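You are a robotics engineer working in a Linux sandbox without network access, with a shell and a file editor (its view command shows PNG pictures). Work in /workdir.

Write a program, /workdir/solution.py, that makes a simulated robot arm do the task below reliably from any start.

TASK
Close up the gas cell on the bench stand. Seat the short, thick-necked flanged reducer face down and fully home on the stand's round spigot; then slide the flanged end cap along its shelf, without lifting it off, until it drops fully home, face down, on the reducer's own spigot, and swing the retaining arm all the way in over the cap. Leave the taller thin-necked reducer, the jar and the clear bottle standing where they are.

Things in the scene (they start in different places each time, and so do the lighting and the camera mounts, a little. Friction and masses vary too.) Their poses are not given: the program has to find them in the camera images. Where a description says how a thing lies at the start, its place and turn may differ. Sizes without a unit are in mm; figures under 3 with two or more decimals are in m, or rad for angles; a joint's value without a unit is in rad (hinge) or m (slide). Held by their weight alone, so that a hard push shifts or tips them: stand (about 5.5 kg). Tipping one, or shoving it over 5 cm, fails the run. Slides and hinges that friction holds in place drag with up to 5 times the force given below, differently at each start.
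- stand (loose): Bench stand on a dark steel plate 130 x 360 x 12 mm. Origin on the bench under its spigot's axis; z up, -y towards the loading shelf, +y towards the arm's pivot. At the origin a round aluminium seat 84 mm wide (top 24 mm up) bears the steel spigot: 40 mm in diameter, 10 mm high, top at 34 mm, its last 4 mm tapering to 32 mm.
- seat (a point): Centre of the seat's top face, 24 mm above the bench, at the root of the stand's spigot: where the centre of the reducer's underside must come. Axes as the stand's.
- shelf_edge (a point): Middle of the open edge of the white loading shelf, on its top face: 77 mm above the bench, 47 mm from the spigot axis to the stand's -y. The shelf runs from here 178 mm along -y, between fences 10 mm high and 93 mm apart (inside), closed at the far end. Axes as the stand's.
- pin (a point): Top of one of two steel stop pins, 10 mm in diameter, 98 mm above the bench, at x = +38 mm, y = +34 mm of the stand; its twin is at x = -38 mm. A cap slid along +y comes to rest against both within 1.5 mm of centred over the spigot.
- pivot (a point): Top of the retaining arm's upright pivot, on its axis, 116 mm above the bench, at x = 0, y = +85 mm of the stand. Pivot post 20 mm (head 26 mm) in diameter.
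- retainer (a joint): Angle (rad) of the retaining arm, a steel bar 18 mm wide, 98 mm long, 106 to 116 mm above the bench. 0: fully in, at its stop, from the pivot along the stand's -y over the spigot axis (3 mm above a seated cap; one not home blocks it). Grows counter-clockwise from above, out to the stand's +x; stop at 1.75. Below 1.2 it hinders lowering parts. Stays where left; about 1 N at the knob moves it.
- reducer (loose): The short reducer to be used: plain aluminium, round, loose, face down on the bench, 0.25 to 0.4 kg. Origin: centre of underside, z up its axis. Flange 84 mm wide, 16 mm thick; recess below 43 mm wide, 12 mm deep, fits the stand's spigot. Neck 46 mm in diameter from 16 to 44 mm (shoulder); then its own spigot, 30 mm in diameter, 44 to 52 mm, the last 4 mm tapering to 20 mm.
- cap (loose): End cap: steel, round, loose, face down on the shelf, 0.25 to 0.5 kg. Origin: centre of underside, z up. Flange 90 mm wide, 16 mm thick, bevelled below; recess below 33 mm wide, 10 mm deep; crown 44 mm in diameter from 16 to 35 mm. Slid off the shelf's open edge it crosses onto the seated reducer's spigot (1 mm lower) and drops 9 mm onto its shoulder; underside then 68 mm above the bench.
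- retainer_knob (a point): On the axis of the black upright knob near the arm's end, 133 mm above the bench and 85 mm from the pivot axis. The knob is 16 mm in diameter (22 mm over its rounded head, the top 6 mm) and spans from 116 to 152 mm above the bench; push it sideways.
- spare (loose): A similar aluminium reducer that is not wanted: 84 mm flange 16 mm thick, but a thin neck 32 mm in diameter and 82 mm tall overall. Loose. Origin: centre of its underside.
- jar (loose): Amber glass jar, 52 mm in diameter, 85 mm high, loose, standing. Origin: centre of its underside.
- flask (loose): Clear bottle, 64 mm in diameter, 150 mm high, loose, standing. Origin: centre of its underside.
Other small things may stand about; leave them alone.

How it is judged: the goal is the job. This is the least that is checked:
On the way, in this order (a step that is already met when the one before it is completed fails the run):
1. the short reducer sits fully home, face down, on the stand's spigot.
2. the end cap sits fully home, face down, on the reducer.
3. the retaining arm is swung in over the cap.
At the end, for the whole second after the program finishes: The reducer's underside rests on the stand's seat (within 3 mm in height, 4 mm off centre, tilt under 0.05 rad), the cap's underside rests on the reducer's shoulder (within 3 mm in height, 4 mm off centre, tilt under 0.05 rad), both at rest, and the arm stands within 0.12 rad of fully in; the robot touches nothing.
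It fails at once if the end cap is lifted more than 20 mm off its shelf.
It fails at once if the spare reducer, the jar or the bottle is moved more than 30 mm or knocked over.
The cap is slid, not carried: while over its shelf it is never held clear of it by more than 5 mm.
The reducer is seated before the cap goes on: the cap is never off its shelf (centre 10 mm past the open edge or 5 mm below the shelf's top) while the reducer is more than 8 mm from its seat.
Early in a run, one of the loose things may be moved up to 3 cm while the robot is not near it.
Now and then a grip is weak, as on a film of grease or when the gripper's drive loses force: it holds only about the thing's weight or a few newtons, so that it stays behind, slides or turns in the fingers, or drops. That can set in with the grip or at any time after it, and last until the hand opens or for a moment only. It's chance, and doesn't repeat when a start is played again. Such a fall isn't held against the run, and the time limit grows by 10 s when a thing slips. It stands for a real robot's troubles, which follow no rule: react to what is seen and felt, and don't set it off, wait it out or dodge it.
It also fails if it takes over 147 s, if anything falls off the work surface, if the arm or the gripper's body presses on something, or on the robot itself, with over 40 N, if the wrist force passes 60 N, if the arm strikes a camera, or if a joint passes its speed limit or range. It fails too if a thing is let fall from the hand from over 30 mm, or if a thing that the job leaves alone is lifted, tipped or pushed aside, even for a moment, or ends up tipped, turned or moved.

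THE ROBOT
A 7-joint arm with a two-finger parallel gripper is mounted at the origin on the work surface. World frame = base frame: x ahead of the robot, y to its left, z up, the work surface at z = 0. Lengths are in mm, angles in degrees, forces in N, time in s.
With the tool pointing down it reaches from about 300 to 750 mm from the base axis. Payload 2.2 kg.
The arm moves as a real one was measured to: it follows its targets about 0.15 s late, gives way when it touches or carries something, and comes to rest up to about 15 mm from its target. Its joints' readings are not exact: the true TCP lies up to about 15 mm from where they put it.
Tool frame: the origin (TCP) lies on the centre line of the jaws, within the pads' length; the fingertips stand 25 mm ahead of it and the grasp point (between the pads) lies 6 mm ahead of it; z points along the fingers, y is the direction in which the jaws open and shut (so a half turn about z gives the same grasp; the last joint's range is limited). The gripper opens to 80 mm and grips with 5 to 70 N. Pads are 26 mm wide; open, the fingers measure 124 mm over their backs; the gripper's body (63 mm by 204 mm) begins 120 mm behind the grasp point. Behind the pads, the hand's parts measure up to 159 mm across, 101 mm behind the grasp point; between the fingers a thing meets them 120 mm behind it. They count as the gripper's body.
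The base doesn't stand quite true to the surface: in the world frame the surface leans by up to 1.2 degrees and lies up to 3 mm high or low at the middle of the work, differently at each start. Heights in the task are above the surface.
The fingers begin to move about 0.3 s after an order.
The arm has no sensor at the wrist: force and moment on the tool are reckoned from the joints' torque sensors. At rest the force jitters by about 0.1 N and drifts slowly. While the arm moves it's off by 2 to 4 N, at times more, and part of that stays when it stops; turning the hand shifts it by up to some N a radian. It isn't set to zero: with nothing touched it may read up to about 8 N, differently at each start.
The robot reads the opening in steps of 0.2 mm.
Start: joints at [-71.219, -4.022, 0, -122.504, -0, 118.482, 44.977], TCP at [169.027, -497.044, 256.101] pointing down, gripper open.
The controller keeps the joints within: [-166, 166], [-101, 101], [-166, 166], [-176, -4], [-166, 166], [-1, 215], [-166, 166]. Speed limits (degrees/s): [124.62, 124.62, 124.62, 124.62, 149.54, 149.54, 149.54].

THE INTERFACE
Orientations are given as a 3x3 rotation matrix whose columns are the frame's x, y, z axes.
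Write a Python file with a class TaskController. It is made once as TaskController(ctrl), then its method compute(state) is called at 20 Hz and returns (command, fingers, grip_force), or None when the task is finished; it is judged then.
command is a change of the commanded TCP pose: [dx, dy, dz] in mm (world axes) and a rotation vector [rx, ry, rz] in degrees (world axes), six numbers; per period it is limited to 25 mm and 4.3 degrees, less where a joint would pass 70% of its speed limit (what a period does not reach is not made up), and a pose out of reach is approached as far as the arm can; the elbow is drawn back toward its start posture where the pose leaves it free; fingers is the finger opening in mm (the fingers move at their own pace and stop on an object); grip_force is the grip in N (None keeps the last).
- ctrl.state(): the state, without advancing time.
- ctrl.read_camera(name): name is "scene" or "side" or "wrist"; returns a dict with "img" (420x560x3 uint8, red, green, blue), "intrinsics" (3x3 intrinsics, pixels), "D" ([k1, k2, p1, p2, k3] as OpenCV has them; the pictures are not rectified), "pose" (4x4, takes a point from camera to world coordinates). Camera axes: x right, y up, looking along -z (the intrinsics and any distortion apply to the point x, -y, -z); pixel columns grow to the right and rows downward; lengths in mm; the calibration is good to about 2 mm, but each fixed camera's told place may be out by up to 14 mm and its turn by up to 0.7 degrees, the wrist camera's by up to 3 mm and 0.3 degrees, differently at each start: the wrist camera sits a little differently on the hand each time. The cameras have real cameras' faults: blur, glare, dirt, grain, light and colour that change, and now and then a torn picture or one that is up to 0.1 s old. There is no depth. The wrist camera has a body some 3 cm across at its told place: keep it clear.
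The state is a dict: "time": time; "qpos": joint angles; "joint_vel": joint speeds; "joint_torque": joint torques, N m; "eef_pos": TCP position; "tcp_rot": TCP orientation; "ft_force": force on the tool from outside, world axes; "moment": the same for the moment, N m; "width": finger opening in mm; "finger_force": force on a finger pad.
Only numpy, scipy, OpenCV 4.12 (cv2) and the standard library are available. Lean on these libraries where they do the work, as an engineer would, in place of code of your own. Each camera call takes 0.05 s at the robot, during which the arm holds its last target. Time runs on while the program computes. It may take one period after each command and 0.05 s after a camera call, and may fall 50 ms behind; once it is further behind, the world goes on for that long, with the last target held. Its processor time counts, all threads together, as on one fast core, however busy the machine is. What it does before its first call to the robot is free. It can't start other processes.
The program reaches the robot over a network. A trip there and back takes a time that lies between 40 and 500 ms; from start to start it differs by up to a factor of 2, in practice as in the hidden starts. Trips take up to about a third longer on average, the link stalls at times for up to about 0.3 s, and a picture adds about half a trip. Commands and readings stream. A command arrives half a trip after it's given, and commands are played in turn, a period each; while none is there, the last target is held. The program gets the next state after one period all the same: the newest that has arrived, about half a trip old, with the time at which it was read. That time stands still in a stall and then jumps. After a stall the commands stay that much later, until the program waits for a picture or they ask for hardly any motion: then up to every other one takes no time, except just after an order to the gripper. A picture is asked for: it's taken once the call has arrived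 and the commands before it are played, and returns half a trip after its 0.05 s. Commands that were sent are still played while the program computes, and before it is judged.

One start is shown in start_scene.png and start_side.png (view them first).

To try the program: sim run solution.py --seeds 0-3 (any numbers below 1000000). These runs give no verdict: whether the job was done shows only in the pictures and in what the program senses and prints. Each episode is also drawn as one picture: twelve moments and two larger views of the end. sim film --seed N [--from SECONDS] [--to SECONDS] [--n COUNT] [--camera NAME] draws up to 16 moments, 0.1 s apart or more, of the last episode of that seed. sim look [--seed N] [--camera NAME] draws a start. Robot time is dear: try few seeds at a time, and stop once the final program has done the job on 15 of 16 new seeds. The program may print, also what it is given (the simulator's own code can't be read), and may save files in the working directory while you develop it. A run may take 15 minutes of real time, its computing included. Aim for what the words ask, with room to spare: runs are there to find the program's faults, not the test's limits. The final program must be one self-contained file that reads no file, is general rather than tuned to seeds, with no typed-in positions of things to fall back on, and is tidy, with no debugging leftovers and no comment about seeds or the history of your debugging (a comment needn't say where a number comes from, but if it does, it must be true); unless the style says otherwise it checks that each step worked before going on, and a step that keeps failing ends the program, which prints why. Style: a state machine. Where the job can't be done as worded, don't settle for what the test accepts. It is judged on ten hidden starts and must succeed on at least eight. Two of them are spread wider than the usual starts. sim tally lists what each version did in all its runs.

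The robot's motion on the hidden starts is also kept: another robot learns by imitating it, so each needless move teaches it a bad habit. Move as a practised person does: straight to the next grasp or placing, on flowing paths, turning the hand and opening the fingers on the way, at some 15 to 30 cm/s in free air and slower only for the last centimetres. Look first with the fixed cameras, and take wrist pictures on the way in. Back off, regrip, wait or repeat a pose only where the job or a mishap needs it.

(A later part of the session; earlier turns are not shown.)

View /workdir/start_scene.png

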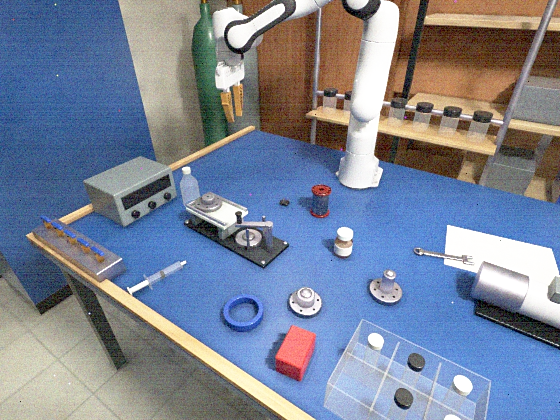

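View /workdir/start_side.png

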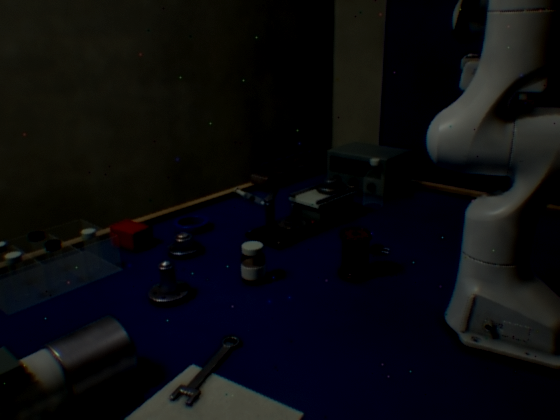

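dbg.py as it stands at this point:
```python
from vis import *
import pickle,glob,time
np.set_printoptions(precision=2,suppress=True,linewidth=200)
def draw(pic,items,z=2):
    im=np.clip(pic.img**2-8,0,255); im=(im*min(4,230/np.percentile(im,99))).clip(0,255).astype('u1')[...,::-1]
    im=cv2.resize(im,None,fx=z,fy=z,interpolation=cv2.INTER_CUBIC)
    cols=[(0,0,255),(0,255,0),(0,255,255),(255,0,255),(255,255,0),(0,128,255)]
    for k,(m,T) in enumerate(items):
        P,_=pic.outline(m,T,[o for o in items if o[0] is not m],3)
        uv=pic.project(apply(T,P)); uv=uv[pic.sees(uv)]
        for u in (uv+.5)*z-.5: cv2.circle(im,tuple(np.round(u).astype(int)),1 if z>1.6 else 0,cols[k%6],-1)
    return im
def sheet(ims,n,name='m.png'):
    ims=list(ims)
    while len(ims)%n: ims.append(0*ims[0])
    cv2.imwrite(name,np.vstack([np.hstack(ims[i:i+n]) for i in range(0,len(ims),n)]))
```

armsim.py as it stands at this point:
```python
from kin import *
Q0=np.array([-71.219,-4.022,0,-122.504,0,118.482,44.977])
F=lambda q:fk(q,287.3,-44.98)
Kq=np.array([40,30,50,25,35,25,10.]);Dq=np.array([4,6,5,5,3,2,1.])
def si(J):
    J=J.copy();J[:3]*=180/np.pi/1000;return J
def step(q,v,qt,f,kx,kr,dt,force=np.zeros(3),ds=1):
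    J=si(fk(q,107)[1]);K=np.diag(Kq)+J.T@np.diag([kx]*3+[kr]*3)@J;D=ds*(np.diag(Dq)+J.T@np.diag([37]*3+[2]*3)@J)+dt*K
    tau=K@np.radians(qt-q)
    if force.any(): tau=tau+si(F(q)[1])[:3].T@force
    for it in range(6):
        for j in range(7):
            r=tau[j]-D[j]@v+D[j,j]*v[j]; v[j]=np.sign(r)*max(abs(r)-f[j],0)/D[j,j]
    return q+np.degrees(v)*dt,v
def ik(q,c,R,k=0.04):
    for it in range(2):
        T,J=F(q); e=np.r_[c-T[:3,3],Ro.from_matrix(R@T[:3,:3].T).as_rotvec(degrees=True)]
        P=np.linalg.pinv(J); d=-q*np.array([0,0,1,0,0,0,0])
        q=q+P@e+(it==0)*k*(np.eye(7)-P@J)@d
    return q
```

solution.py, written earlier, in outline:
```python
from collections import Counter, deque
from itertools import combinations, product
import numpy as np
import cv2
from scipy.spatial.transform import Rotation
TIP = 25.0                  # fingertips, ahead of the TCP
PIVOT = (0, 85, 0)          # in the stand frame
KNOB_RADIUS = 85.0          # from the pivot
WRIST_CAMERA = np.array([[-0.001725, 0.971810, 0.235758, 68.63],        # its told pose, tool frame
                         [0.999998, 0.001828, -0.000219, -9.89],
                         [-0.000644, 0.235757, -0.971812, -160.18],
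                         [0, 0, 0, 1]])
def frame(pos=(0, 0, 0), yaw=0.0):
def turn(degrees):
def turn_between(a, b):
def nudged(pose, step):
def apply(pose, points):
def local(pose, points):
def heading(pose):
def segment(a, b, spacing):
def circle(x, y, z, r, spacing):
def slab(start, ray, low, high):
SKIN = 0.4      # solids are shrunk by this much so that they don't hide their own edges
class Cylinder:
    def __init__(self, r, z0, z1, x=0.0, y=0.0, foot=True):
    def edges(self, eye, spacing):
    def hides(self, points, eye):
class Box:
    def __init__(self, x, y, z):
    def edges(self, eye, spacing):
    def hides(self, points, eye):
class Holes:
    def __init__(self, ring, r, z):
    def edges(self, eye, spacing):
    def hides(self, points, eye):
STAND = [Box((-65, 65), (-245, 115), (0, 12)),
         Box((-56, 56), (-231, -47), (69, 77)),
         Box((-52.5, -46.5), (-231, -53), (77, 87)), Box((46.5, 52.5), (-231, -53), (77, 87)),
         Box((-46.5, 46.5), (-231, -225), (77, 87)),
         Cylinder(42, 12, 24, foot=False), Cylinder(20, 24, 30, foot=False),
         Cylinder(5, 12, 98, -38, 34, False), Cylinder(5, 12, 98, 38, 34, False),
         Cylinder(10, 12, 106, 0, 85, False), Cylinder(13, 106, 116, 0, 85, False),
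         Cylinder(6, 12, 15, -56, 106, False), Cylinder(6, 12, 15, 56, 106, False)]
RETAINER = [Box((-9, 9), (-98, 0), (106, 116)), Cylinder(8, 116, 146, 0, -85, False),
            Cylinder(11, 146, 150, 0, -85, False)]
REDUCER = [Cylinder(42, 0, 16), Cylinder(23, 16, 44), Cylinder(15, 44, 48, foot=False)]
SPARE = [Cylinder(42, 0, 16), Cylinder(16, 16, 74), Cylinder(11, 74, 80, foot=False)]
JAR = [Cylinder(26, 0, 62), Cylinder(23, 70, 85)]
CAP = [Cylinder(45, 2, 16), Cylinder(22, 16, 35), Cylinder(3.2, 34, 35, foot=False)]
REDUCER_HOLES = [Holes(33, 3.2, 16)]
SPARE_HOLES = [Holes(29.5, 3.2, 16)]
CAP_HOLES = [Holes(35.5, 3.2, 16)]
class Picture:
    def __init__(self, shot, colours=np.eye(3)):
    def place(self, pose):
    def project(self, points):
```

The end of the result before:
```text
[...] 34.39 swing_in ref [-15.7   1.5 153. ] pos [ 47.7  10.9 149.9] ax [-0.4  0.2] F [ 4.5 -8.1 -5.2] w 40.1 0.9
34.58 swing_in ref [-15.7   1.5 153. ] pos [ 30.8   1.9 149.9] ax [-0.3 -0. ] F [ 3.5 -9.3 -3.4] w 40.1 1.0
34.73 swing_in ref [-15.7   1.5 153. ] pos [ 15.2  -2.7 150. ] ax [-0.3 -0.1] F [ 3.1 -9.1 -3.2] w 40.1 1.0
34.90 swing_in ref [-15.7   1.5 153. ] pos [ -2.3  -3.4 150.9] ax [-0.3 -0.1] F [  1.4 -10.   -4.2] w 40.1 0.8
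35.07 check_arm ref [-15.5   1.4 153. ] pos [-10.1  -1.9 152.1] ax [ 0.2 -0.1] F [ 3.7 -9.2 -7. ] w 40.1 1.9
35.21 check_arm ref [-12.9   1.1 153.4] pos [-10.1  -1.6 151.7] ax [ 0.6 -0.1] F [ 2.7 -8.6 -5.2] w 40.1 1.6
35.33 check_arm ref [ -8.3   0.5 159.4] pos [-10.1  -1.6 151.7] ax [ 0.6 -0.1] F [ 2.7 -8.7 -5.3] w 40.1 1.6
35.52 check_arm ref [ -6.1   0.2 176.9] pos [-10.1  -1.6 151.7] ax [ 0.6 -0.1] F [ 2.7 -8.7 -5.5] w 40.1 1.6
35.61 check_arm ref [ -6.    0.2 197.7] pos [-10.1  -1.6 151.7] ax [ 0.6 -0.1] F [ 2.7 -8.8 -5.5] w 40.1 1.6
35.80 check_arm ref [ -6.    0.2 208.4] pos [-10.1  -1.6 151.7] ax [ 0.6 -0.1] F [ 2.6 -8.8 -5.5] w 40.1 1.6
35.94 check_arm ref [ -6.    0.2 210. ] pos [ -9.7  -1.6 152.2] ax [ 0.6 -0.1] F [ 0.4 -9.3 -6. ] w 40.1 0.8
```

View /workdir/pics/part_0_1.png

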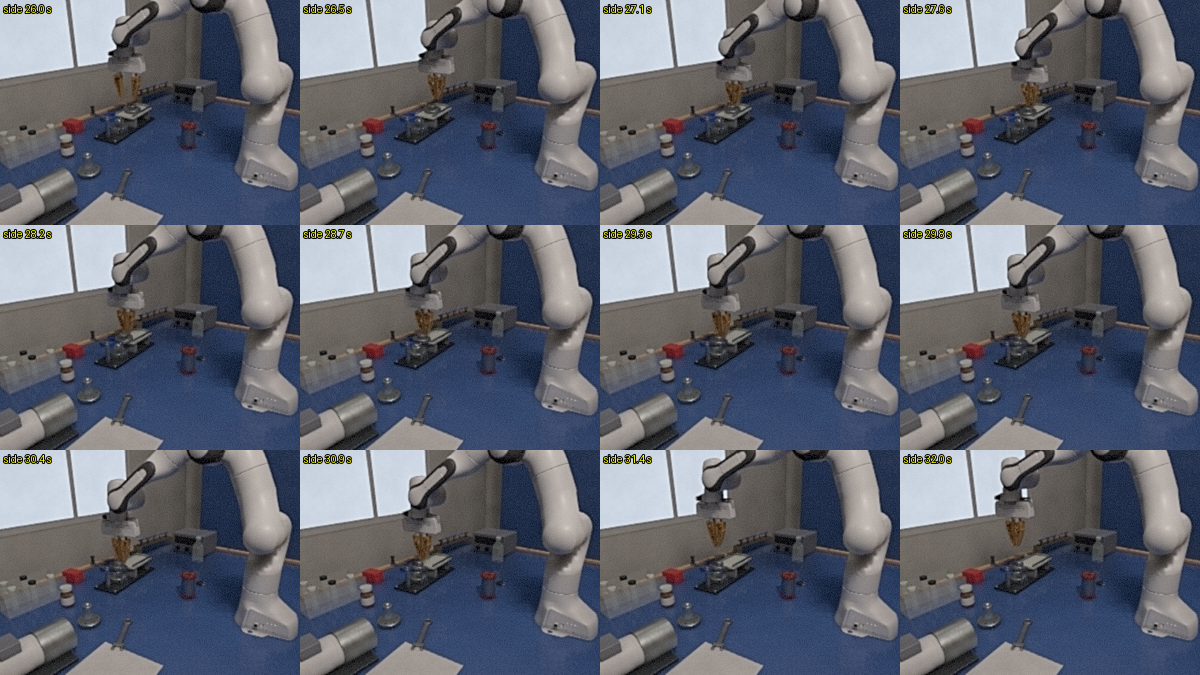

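```bash
cd /workdir; cat > t5.py <<'E'
from dbg import *
import solution as S
from solution import *
def getpic(d,mount):
    tool=d['pose']@np.linalg.inv(WRIST_CAMERA);pic=Picture(d);pic.place(tool@mount@WRIST_CAMERA);Fingers(d['state']['width']).mask(pic,tool);return pic,tool
def rad(pic,pose,r,z,others,reach=3):
    c=circle(0,0,z,r,2);P=apply(pose,c[:,:3]);ok=pic.sees(pic.project(P))
    for m,T in others: ok&=~np.any([s.hides(local(T,P),local(T,pic.eye)) for s in m],axis=0)
    c,P=c[ok],P[ok];uv=pic.project(P);n=pic.normals(P,c[:,3:]@pose[:3,:3].T)
    k=((pic.project(apply(pose,c[:,:3]*[(r+1)/r,(r+1)/r,1]))-uv)*n).sum(1)
    o,w=pic.nearest_edges(uv,n,reach);return np.round(np.percentile((o/k)[w>.3],[25,50,75]),1) if (w>.3).sum()>5 else None
def ring(pic,pose,R):
    out=[]
    for a in np.radians(np.arange(0,360,60)):
        g=grid(5,.25)+[R*np.cos(a),R*np.sin(a),16];uv=pic.project(apply(pose,g))
        if not pic.sees(uv).all(): continue
        v=cv2.remap(pic.img,uv[None].astype('f'),None,cv2.INTER_LINEAR)[0].sum(1);m=v<(v.min()+np.percentile(v,80))/2
        out.append((np.hypot(*g[m].mean(0)[:2]),np.sqrt(m.sum()/16/np.pi)))
    return np.median(out,axis=0)
if __name__=='__main__':
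  for f in glob.glob('data/r*'):
    p,l=pickle.load(open(f,'rb'));mount=p[-1]['mount']
    for i,d in enumerate(p[:7]):
        if d['st'] not in('check_reducer','check_cap','aim_reducer'): continue
        pic,tool=getpic(d,mount);st=p[i+1]['stand'];print(f,d['st'])
        if d['st']=='aim_reducer': L=[(REDUCER,REDUCER_HOLES,tool@p[i+1]['in_hand'],33)]
        elif d['st']=='check_cap': L=[(CAP,CAP_HOLES,st@frame((0,0,68)),35.5)]
        else: L=[(REDUCER,REDUCER_HOLES,st@frame((0,0,24)),33),(CAP,CAP_HOLES,fit_on_shelf(pic,st)[0],35.5)];L[1][2][2,3]+=77-local(st,L[1][2][:3,3])[2]
        for m,h,g,R in L:
            T,q=fit_flanged(pic,m,h,g,(5,5,.01,.5,.5))
            print('  ',m is CAP,local(st,T[:3,3]),'%.2f'%q,'ring',ring(pic,T,R),[rad(pic,T,s.r,s.z1,[(m,T)]) for s in m])
E
python3 t5.py
cat > ident2.py <<'E'
from armsim import *
import pickle,glob
from scipy.optimize import least_squares
np.set_printoptions(precision=2,suppress=True,linewidth=200)
D=[]
for f in sorted(glob.glob('data/r*'))[:4]:
    p,l=pickle.load(open(f,'rb'))
    names=[a[2] for a in l]; n=names.index('check_arm')
    l=l[:min(n,560)]
    q=Q0.copy();qt=[];off=F(Q0)[0][:3,3]-l[0][0]['eef_pos']
    for a in l: q=ik(q,a[4][:3,3]+off,a[4][:3,:3]);qt.append(q)
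    # hold during pictures
    idx=[]
    for i,a in enumerate(l):
        if i and a[0]['time']-l[i-1][0]['time']>.45: idx+=[i-1]*14
        idx.append(i)
    ok=np.array([a[2] in('inspect_stand','find_reducer','grasp_reducer','check_reducer','swing_out') or (a[2]=='slide_cap' and names[i-22]!='slide_cap') for i,a in enumerate(l)])&np.array([a[0]['finger_force']<.05 for a in l])
    load=np.array([3.2*(a[2] in('carry_reducer','aim_reducer','seat_reducer')) for a in l])
    D.append((np.array(qt)[idx],np.searchsorted(idx,np.arange(len(l))),np.array([a[0]['qpos'] for a in l]),ok,load[idx]))
def sim(x,qt,Q,load):
    q=Q[0].copy();v=np.zeros(7);out=[]
    for t,w in zip(qt,load):
        q,v=step(q,v,t,x[:7],x[7],x[8],0.05,np.array([0,0,-w-x[10]]),ds=x[9]);out.append(q)
    return np.array(out)
def res(x,show=False):
    R=[]
    for qt,at,Q,ok,load in D:
        q=sim(x,qt,Q,load);ft=lambda q:np.array([np.r_[T[:3,3],T[:2,2]*200,T[0,0]*60,T[1,0]*60] for T in (F(a)[0] for a in q)])
        A=ft(q);ii=np.where(ok)[0][::3];B=ft(Q[ii])
        for i,b in zip(ii,B):
            s=A[max(0,at[i]-30):at[i]+3];d=np.diff(s,axis=0);u=np.clip(((b-s[:-1])*d).sum(1)/((d*d).sum(1)+1e-9),0,1);g=s[:-1]+u[:,None]*d-b
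            R.append(g[np.linalg.norm(g,axis=1).argmin()])
    R=np.array(R)
    if show: print(np.sqrt((R**2).mean(0)),R.mean(0))
    return R.ravel()
x0=np.array([.7,1.4,.65,.7,.82,.85,.37,800,15,1,1.]);res(x0,1)
r=least_squares(res,x0,x_scale=x0,diff_step=2e-2,max_nfev=10,loss='soft_l1',f_scale=.5);print(r.x);res(r.x,1)
E
time python3 ident2.py
```

```text
data/r68256.pkl aim_reducer
   False [  0.25  -0.63 113.13] 0.60 ring [32.67  3.01] [array([-0.3,  0.1,  0.3]), array([-0.1,  0.1,  0.6]), array([0. , 0.2, 0.3])]
data/r68256.pkl check_reducer
   False [-0.36 -1.64 23.98] 0.77 ring [32.51  3.04] [array([-0.3, -0.1,  0. ]), array([-0.6, -0.2,  0.1]), array([-0.4, -0.1,  0.1])]
   True [   0.73 -157.38   77.03] 0.51 ring [33.79  3.09] [array([-0.6, -0.4,  0.1]), array([-0.5, -0.3,  0.2]), array([0.3, 0.4, 0.4])]
data/r68256.pkl check_cap
   True [-0.25 -0.5  68.  ] 0.68 ring [34.15  2.95] [array([-0.8, -0.3,  0. ]), array([-0.4, -0.2, -0. ]), array([-0.3, -0. ,  0.3])]
data/r84944.pkl aim_reducer
   False [  1.14  -3.19 109.28] 0.59 ring [32.86  3.37] [array([-0.3, -0.1,  0.2]), array([-0.9, -0.4,  0.3]), array([0.3, 0.5, 0.8])]
data/r84944.pkl check_reducer
   False [-0.36 -2.   23.95] 0.57 ring [32.49  3.19] [array([-1.5, -0.8, -0.4]), array([-1.3, -0.9,  0.2]), array([-0. ,  0. ,  0.6])]
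   True [  -0.32 -121.34   77.02] 0.51 ring [33.93  3.19] [array([-1. , -0.4, -0.1]), array([-0.7, -0.3,  0.1]), array([0.2, 0.4, 0.5])]
data/r84944.pkl check_cap
   True [-2.44 -0.64 67.99] 0.33 ring [34.36  2.64] [array([-0.8,  0.2,  0.8]), array([-1.2, -0.6,  0.7]), None]
[0.97 0.88 0.98 0.55 0.58 0.3  0.17] [ 0.61 -0.22  0.19  0.38 -0.37 -0.   -0.05]
[  1.06   1.82   0.56   0.67   0.97   0.87   0.38 956.25  19.23   1.14   2.08]
[0.78 0.77 1.02 0.39 0.49 0.27 0.11] [ 0.36 -0.19 -0.28  0.2  -0.27  0.    0.  ]

real	0m43.665s
user	0m45.342s
sys	0m0.068s
```

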